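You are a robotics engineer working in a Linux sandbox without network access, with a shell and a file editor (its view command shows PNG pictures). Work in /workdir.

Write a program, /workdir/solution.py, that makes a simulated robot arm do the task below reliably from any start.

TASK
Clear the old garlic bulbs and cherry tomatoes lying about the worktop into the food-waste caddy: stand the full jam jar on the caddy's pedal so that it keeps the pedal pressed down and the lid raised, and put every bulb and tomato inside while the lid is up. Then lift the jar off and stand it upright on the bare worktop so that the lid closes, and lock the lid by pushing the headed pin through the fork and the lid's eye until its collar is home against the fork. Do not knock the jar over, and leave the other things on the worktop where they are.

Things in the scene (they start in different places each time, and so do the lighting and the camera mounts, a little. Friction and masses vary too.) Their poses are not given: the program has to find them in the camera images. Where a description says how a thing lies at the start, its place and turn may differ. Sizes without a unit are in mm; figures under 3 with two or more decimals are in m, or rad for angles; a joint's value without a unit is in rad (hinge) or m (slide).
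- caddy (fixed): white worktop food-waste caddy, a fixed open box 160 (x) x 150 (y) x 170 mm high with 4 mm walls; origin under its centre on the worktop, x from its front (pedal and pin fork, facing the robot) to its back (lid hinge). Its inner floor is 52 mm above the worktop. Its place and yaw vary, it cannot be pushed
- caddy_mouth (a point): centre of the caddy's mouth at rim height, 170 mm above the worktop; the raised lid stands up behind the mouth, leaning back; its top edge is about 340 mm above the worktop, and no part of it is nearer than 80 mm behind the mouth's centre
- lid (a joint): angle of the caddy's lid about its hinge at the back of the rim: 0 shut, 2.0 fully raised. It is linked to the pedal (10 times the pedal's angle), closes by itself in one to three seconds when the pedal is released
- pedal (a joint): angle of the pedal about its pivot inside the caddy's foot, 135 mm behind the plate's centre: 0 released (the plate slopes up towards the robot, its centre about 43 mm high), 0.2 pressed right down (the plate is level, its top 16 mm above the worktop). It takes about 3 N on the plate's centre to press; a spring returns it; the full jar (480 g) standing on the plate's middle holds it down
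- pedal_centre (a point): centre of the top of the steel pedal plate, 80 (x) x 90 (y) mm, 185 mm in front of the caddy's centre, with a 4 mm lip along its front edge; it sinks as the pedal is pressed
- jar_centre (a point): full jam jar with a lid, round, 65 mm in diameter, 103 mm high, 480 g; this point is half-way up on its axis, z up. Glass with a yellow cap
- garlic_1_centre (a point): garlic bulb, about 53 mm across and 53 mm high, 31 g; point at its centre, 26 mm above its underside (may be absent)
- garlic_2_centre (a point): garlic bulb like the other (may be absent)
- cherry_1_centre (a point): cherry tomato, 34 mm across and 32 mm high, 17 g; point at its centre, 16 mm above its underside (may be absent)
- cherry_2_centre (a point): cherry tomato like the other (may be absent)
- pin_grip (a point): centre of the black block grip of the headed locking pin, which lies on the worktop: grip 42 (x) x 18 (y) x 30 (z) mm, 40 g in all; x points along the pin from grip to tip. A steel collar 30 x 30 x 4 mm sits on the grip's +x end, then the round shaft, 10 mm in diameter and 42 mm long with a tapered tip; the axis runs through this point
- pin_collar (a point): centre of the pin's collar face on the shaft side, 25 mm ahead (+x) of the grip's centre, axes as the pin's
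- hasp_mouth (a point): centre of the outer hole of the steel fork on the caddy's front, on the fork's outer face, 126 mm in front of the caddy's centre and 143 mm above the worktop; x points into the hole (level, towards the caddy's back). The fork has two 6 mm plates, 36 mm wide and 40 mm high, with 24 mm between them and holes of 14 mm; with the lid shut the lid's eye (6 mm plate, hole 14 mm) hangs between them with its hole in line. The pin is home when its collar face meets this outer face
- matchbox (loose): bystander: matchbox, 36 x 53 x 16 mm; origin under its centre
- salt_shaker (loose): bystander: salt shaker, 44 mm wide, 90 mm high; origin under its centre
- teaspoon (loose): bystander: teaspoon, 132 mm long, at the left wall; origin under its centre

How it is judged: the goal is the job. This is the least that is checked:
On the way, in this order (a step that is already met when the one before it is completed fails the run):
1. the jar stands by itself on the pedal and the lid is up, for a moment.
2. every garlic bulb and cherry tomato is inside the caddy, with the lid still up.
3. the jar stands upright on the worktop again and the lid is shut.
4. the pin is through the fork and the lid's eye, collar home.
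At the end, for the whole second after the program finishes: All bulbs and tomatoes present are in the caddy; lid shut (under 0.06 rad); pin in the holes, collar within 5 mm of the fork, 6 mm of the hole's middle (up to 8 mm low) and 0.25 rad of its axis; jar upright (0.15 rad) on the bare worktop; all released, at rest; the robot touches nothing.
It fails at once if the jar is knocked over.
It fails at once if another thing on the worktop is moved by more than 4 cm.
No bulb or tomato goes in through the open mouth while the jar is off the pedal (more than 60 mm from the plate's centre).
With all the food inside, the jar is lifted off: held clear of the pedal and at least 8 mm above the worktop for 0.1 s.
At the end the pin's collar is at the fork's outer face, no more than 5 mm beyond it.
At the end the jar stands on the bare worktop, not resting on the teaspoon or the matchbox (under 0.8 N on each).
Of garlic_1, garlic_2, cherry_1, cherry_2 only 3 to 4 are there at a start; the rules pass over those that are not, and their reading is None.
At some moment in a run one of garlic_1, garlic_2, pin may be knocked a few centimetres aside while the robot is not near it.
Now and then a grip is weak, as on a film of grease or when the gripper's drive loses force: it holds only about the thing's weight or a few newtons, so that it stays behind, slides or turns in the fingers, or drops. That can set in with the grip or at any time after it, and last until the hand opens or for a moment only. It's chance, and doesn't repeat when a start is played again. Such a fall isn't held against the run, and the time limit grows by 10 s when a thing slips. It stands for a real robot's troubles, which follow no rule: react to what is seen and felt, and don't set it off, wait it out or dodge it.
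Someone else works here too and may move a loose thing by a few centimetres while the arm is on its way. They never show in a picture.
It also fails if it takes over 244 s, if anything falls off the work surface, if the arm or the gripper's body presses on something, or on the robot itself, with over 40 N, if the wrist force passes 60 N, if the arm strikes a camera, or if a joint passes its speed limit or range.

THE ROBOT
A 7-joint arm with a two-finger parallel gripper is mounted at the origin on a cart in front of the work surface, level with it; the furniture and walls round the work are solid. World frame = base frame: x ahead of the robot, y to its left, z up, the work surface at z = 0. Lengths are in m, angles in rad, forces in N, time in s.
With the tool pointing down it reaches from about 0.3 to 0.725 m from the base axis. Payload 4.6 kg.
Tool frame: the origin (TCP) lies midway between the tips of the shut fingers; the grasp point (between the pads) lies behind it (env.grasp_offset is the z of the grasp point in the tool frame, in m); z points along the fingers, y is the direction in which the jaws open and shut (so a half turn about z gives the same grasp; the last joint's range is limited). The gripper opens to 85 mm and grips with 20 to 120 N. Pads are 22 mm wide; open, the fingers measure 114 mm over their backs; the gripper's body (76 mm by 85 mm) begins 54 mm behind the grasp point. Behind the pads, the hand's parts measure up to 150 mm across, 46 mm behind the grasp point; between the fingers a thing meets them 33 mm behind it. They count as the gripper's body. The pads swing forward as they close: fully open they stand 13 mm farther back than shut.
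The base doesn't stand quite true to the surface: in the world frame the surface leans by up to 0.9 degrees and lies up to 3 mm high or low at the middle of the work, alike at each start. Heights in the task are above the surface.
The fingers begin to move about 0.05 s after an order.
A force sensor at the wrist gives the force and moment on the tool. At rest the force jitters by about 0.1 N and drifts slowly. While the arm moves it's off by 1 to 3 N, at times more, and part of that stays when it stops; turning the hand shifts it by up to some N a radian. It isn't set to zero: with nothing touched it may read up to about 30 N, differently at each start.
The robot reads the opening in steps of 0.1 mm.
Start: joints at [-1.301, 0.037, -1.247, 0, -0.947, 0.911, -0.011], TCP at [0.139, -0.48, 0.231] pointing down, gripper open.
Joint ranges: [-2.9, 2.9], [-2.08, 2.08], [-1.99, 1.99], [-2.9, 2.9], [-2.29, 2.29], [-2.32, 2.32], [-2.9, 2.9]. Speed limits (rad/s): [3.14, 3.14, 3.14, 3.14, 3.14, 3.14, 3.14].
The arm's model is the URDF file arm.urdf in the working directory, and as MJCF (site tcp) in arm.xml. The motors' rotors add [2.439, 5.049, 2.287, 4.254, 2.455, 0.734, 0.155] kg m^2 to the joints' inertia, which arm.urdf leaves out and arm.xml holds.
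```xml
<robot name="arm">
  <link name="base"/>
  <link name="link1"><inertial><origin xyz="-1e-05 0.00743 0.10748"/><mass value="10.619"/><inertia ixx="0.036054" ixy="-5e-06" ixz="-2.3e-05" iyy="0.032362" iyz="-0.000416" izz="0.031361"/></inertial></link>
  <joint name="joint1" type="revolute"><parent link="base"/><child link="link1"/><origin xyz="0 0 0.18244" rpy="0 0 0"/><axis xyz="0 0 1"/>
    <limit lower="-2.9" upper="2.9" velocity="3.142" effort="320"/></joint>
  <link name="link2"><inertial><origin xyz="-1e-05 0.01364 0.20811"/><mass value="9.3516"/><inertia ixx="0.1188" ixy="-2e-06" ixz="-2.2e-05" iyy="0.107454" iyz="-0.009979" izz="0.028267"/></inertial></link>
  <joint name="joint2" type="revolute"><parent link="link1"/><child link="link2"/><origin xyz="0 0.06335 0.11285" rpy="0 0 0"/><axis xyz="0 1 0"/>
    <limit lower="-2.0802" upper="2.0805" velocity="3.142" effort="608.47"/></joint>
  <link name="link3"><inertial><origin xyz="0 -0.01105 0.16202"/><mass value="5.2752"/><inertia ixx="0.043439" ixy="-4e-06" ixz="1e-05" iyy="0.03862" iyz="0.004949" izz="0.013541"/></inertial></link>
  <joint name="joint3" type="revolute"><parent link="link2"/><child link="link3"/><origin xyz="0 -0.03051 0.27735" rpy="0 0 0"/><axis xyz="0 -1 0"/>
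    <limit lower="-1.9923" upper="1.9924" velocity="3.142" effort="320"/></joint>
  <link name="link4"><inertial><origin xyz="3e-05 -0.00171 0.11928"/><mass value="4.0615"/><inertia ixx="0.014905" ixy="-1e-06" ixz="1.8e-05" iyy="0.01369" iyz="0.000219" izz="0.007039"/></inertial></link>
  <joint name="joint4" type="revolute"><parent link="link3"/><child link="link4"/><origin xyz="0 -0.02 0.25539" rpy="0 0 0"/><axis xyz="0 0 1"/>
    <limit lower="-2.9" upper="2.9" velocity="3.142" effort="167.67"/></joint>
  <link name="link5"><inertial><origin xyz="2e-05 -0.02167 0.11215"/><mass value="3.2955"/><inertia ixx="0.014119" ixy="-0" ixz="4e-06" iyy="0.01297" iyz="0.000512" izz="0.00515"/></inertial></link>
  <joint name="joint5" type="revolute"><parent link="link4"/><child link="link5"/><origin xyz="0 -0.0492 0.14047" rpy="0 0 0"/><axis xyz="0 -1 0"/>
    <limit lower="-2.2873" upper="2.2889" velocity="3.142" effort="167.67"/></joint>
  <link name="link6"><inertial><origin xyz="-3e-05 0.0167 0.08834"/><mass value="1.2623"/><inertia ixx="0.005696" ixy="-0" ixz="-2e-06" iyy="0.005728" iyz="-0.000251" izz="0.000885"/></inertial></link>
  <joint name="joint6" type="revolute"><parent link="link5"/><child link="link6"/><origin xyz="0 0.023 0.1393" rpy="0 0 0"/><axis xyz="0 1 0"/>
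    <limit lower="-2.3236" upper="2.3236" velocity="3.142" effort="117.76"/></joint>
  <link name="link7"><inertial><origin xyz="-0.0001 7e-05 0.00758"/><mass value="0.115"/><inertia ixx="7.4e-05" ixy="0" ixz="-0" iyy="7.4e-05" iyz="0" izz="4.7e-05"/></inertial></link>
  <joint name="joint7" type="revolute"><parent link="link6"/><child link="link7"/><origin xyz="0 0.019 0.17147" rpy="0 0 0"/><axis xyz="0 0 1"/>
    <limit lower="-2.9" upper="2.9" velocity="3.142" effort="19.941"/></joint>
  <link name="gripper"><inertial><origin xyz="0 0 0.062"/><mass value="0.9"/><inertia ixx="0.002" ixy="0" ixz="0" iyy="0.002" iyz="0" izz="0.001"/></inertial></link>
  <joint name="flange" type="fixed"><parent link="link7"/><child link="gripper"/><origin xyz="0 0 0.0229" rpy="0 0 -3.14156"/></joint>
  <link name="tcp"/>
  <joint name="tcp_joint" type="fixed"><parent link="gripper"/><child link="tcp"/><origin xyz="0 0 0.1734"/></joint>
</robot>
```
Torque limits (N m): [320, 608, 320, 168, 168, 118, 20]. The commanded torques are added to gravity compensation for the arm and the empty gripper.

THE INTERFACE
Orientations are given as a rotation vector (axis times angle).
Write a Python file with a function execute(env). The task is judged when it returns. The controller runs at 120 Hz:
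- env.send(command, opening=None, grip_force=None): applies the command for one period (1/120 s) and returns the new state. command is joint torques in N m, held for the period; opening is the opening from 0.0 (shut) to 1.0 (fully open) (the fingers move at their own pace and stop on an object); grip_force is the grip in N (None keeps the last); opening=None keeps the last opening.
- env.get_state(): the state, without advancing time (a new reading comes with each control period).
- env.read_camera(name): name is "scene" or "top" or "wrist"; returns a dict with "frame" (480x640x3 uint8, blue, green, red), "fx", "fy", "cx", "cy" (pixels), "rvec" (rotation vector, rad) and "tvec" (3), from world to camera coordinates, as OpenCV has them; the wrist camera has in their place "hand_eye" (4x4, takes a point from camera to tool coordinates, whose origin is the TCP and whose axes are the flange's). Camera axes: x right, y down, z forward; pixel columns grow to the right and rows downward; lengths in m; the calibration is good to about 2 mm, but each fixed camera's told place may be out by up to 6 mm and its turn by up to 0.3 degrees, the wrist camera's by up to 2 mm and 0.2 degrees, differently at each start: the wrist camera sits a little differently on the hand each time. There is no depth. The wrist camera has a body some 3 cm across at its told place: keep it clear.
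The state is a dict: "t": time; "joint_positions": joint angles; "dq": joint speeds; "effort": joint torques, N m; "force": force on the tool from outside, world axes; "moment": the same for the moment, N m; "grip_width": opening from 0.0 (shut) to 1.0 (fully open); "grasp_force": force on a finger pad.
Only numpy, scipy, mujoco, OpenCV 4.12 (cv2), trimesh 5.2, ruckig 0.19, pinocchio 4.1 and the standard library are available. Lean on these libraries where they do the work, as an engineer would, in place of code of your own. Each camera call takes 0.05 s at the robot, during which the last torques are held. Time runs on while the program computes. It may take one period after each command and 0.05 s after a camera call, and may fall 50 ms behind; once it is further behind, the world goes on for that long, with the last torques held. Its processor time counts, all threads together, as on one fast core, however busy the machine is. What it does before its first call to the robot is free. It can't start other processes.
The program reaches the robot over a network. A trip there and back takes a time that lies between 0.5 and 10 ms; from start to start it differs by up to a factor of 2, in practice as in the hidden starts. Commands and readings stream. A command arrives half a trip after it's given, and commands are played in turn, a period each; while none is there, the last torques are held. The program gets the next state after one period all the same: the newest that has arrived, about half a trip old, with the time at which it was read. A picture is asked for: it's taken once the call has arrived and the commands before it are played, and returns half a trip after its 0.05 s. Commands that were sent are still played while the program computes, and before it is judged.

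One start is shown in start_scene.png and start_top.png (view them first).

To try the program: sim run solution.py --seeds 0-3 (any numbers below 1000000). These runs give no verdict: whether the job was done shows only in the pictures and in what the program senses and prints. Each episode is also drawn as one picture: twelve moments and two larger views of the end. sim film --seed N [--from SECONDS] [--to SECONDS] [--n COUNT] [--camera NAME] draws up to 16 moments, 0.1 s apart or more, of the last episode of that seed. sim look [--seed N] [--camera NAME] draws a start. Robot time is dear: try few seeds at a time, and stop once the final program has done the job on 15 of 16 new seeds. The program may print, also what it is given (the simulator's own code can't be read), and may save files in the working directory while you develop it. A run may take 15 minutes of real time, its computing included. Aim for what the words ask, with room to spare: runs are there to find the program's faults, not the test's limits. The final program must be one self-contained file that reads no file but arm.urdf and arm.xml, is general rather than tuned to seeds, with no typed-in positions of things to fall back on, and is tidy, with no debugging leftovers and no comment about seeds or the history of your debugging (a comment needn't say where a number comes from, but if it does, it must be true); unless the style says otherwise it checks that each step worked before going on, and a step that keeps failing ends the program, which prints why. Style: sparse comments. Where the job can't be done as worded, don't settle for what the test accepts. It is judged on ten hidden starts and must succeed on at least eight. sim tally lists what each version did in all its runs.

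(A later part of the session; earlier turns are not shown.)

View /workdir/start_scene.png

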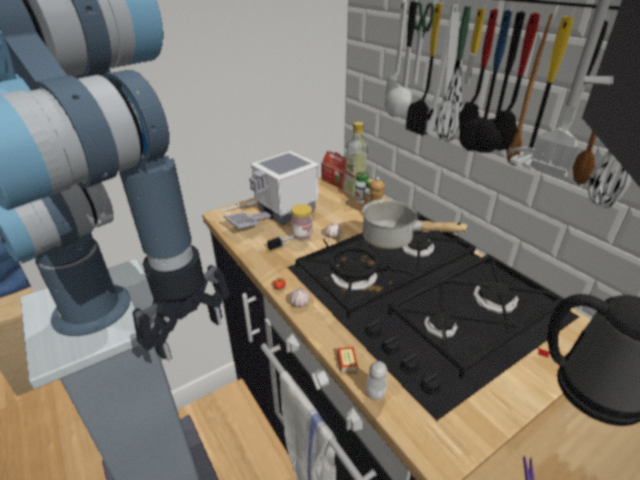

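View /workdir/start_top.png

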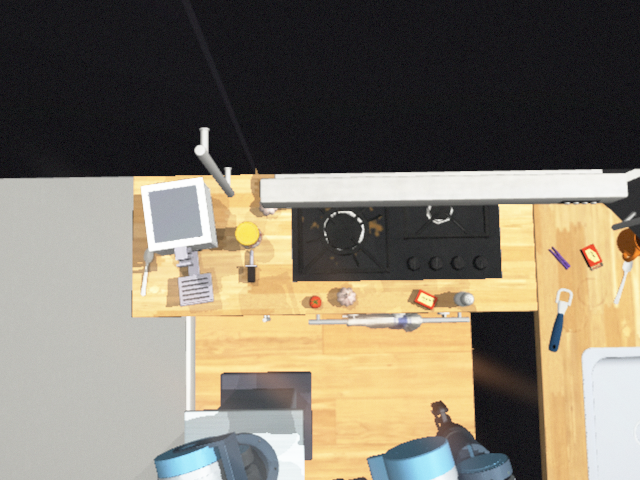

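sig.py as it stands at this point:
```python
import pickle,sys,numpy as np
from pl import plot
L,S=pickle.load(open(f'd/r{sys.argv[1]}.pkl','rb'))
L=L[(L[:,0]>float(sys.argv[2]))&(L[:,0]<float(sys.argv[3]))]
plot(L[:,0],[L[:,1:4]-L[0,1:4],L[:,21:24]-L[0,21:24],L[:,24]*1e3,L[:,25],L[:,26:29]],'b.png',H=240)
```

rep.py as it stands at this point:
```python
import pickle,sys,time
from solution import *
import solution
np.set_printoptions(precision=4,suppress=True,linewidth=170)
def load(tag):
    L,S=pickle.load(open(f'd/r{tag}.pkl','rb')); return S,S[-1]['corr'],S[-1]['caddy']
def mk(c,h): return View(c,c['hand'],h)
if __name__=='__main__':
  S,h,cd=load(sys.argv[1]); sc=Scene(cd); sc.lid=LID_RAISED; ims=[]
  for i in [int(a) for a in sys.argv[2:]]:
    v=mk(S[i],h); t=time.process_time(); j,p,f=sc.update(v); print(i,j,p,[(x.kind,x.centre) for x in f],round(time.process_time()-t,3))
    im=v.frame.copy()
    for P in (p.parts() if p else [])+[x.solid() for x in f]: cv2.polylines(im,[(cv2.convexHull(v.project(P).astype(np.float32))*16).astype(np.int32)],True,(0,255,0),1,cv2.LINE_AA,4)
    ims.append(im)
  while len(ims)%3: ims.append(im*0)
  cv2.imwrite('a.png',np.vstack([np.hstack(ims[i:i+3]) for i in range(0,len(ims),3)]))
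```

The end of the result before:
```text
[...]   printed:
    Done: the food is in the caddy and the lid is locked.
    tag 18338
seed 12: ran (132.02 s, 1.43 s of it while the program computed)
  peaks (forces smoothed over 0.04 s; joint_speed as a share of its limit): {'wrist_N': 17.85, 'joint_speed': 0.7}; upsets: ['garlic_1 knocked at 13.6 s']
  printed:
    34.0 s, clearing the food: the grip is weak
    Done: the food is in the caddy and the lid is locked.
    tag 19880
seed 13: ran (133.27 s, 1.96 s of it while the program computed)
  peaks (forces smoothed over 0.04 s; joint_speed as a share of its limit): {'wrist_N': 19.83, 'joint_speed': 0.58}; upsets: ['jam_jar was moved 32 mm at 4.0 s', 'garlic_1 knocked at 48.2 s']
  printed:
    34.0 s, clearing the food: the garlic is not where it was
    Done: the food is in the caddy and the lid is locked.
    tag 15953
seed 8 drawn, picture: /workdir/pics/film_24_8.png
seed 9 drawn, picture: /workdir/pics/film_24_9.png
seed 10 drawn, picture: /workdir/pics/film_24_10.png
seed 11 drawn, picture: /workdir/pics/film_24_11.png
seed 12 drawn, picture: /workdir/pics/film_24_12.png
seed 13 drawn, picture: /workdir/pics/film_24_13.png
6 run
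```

```bash
cd /workdir; tail -18 d/r16875.txt; echo; sed -n 4,24p d/r15953.txt; echo; tail -16 d/r17355.txt; python - <<'E'
import pickle,cv2,numpy as np
g=lambda t:pickle.load(open(f'd/r{t}.pkl','rb'))[1]
A,B,C=g(16875),g(15953),g(17355)
near=lambda S,t:min(S,key=lambda c:abs(c['t']-t))['frame']
im=[near(A,105.5),near(A,111),B[0]['frame'],near(B,32),near(B,33.9),C[-4]['frame']]
cv2.imwrite('a.png',np.vstack([np.hstack(im[i:i+3]) for i in range(0,len(im),3)]))
E
python sig.py 16875 104 110
```

View /workdir/a.png

View /workdir/b.png

```text
89.8 pic 28 jar [0.466  0.0938 0.0164] pin (array([ 0.4393,  0.0338, -0.1793]), False) []
92.5 GRIP [ 0.466   0.0938  0.073  -0.4935  0.     -0.    ] w 61.4
92.8 caprow 29 284
93.8 caprow 30 284
99.1 SET [ 0.552  -0.061   0.057  -0.8023  0.     -0.    ] dz 0.5
100.2 pic 31 jar [ 0.5521 -0.0611  0.0005] pin None []
103.3 panel 32 1.0
103.7 pic 33 jar [ 0.5511 -0.0599  0.0025] pin None []
106.3 pic 34 jar None pin (array([ 0.4396,  0.0336, -0.177 ]), False) []
110.7 pic 35 jar None pin (array([ 0.4397,  0.0346, -0.1985]), False) []
112.2 pic 36 jar None pin (array([ 0.4395,  0.0332, -0.1687]), False) []
117.0 pic 37 jar None pin (array([ 0.4395,  0.0347, -0.1964]), False) []
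118.4 pic 38 jar None pin (array([ 0.4395,  0.0333, -0.1676]), False) []
123.0 pic 39 jar None pin (array([ 0.4395,  0.0347, -0.1954]), False) []
124.5 pic 40 jar None pin (array([ 0.4397,  0.034 , -0.1852]), False) []
129.0 pic 41 jar None pin (array([ 0.4398,  0.0347, -0.1951]), False) []
130.5 pic 42 jar None pin (array([ 0.4397,  0.0341, -0.1843]), False) []
135.1 pic 43 jar None pin (array([ 0.4397,  0.0348, -0.1966]), False) []

10.8 pic 5 jar None pin (array([ 0.4913, -0.0546, -0.388 ]), False) [('t', [0.716, -0.022])]
10.8 pic 5 jar None pin (array([ 0.5385,  0.2018, -1.4725]), False) []
10.8 pic 5 jar None pin (array([0.5106, 0.1266, 0.2716]), True) [('t', [0.716, -0.022])]
10.8 pic 5 jar None pin None [('g', [0.448, -0.374]), ('g', [0.451, -0.283])]
10.8 pic 5 jar None pin (array([ 0.4905, -0.0535, -0.3732]), False) [('g', [0.453, -0.281]), ('t', [0.448, -0.124])]
10.8 pic 5 jar [ 0.6281 -0.0889 -0.001 ] pin (array([ 0.4901, -0.0545, -0.3705]), False) [('t', [0.715, -0.022]), ('t', [0.448, -0.125])]
10.8 CADDY [ 0.6643  0.1983 -0.0658] [ 0.6525 -1.2853  2.0306 -4.7135  0.1446 -5.5417] 4
14.1 pic 6 jar [ 0.6285 -0.0879  0.0008] pin (array([ 0.491 , -0.0542, -0.369 ]), False) [('t', [0.714, -0.022]), ('t', [0.449, -0.125])]
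16.9 GRIP [ 0.6285 -0.0879  0.057   1.5     0.      0.    ] w 61.3
17.2 caprow 7 285
18.4 caprow 8 285
24.6 SET [ 0.4847  0.2101  0.073   2.6834 -0.      0.    ] dz 0.4
25.6 pic 9 jar [0.485  0.2103 0.0167] pin None []
30.0 pic 10 jar None pin None [('g', [0.453, -0.282])]
31.3 pic 11 jar None pin None [('g', [0.454, -0.282])]
32.6 pic 12 jar None pin None [('g', [0.453, -0.282])]
33.9 pic 13 jar None pin None [('g', [0.454, -0.282])]
35.6 pic 14 jar None pin None [('g', [0.451, -0.373]), ('g', [0.453, -0.282]), ('t', [0.447, -0.124])]
37.1 pic 15 jar None pin None [('g', [0.454, -0.282])]
40.3 GRIP [ 0.4509 -0.2831  0.0084  0.3346 -0.1889 -0.0657] w 49.4
44.9 panel 16 0.11

92.6 GRIP [ 0.441   0.1333  0.073  -0.5957  0.     -0.    ] w 61.2
92.9 caprow 29 285
93.9 caprow 30 285
100.5 SET [ 0.642  -0.031   0.057  -0.5957  0.     -0.    ] dz 0.5
101.6 pic 31 jar [ 0.6422 -0.0311  0.0011] pin (array([0.5111, 0.0329, 0.2147]), False) []
105.2 panel 32 1.0
105.5 pic 33 jar [ 0.6395 -0.029   0.0044] pin (array([0.5129, 0.0327, 0.2007]), False) []
107.9 pic 34 jar None pin (array([0.5134, 0.0319, 0.2588]), False) []
111.1 GRIP [0.515  0.0323 0.0072 0.2588 0.1933 0.0512] w 16.8
117.8 SET [ 0.492  -0.05    0.0072  0.2588  0.1933  0.0512] dz -0.1
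120.3 pic 35 jar None pin (array([ 0.4909, -0.0503,  0.2605]), False) []
123.4 GRIP [ 0.4909 -0.0503  0.007   0.2605  0.      0.    ] w 16.8
123.6 collar 36 298
126.7 collar 37 298
130.0 PUSH True along 50.8 side -0.6 up -0.8
133.7 PUSH True along 22.3 side -0.4 up 0.6
```

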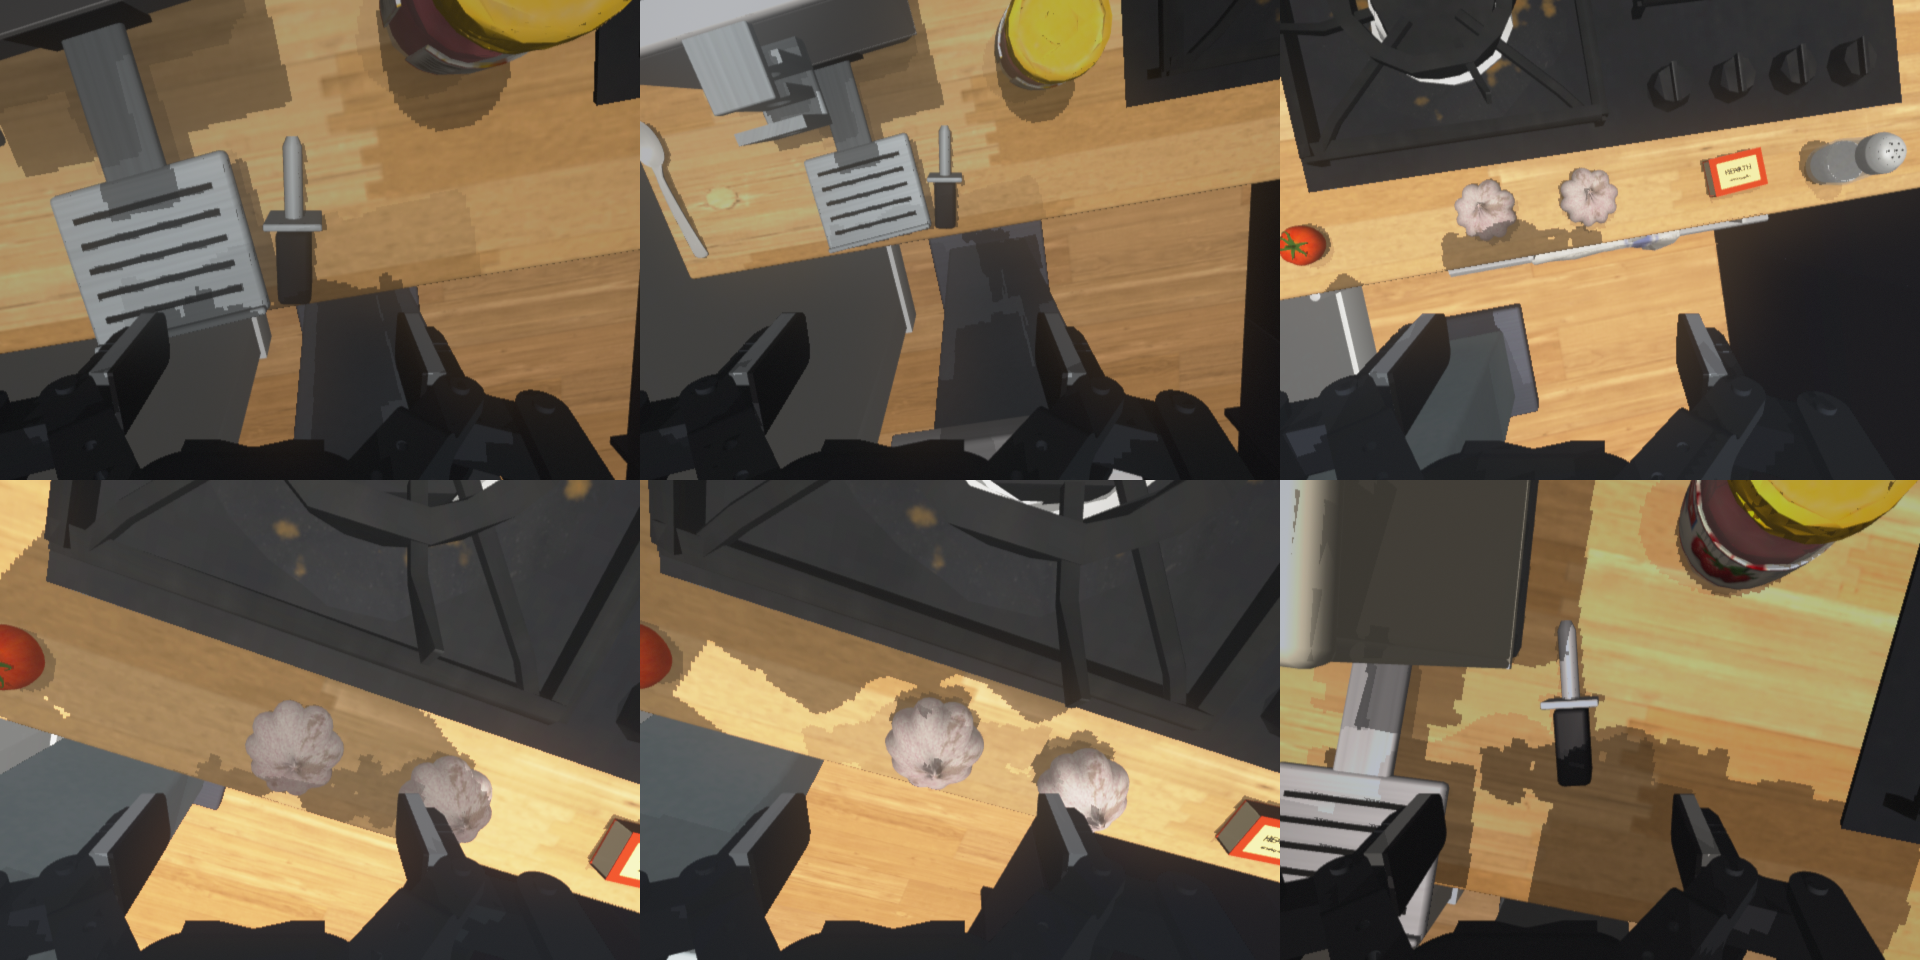

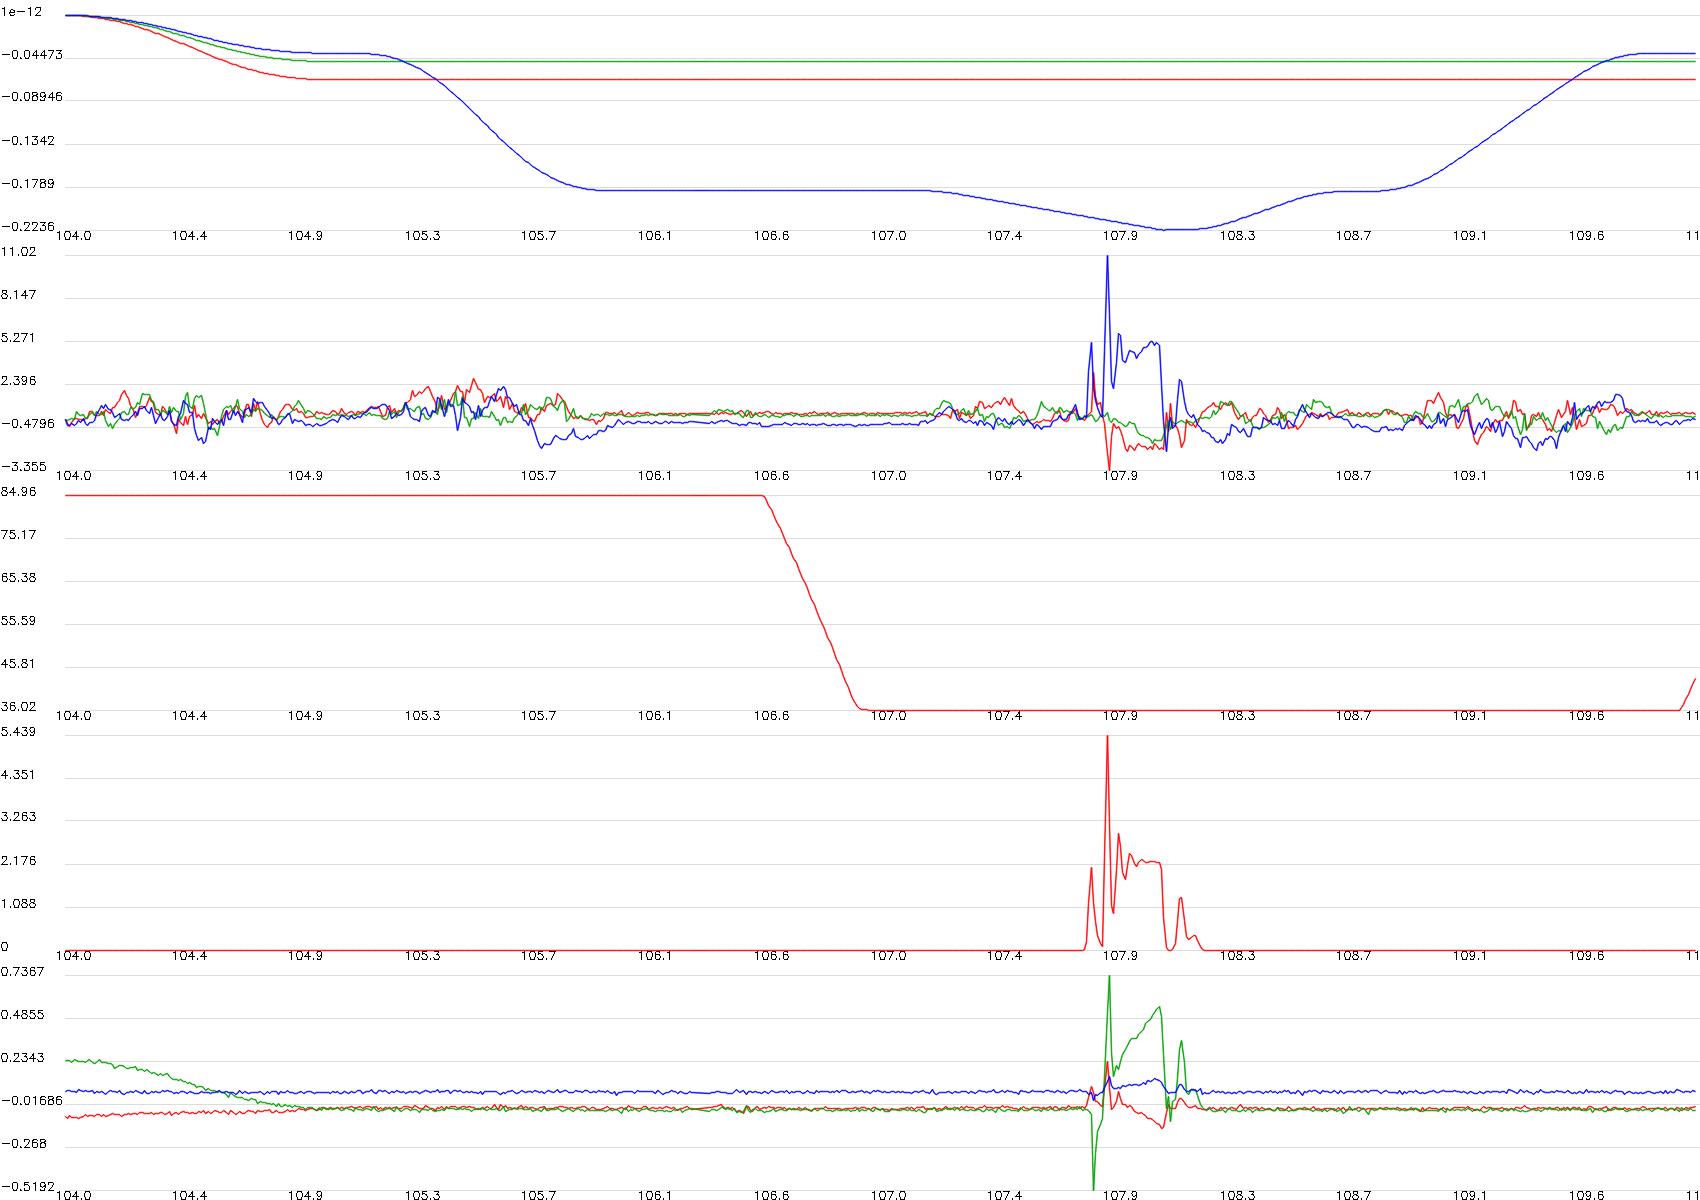

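```bash
cd /workdir; python - <<'E'
from rep import *
class E:
    def get_state(s): return dict(force=np.zeros(3),joint_positions=np.array([-1.301, 0.037, -1.247, 0, -0.947, 0.911, -0.011]))
a=Arm(E()); q=a.q;P=a.pose
for g in [(.47,.21,.073,0,0,0),(.47,.228,.073,0,0,0),(.47,.235,.22,0,0,0),(.42,.235,.135,0,0,0),(.42,.235,.135,0,0,.08),(.5,.228,.135,0,0,0),(.65,.2,.22,0,.24,.07),(.52,.2,.26,0,.45,.1),(.43,.17,.22,.1,.25,.08)]:
    g=np.array(g)
    for u in np.linspace(0,1,40): q=a.inverse(P+(g-P)*u,q)
    P=g; a.forward(q); d=a.data; ax=d.xmat[5].reshape(3,3)[:,1]
    print(g, 'gap %.0f'%((WALL_Y-(d.xpos[5][1]+.13*ax[1]+.053*np.sqrt(1-ax[1]**2)))*1e3), 'ztop %.3f x %.3f'%(d.xpos[5][2]+.055,d.xpos[5][0]), q.round(2))
E
sed -i 's/sc.lid=LID_RAISED; //' rep.py; python rep.py 15953 3 4 5
```

View /workdir/a.png

```text
[0.47  0.21  0.073 0.    0.    0.   ] gap 17 ztop 0.619 x 0.428 [ 0.42  0.18 -1.4  -0.01 -1.07  0.48  0.42]
[0.47  0.228 0.073 0.    0.    0.   ] gap 2 ztop 0.618 x 0.428 [ 0.45  0.2  -1.38 -0.01 -1.05  0.5   0.45]
[0.47  0.235 0.22  0.    0.    0.   ] gap 14 ztop 0.729 x 0.391 [ 0.46  0.1  -1.21 -0.01 -0.92  0.9   0.46]
[0.42  0.235 0.135 0.    0.    0.   ] gap 3 ztop 0.674 x 0.373 [ 0.51  0.02 -1.44 -0.01 -1.09  0.58  0.51]
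[0.42  0.235 0.135 0.    0.    0.08 ] gap 34 ztop 0.671 x 0.375 [ 0.43 -0.02 -1.47  0.07 -1.12  0.52  0.44]
[0.5   0.228 0.135 0.    0.    0.   ] gap 11 ztop 0.663 x 0.434 [ 0.43  0.22 -1.25 -0.01 -0.95  0.71  0.42]
[0.65 0.2  0.22 0.   0.24 0.07] gap 63 ztop 0.707 x 0.463 [ 0.3   0.29 -1.05 -0.01 -0.79  0.75  0.3 ]
[0.52 0.2  0.26 0.   0.45 0.1 ] gap 65 ztop 0.752 x 0.288 [ 0.46 -0.28 -1.53 -0.11 -1.16  0.28  0.45]
[0.43 0.17 0.22 0.1  0.25 0.08] gap 91 ztop 0.741 x 0.275 [ 0.4  -0.37 -1.61 -0.03 -1.22  0.4   0.29]
3 None Pin(frame=array([ 0.4913, -0.0546, -0.388 ]), on_side=False) [('tomato', array([ 0.7157, -0.0223,  0.016 ]))] 0.135
4 None Pin(frame=array([ 0.5385,  0.2018, -1.4725]), on_side=False) [] 0.068
5 None Pin(frame=array([0.5106, 0.1266, 0.2716]), on_side=True) [('tomato', array([ 0.7164, -0.0222,  0.016 ]))] 0.104
```

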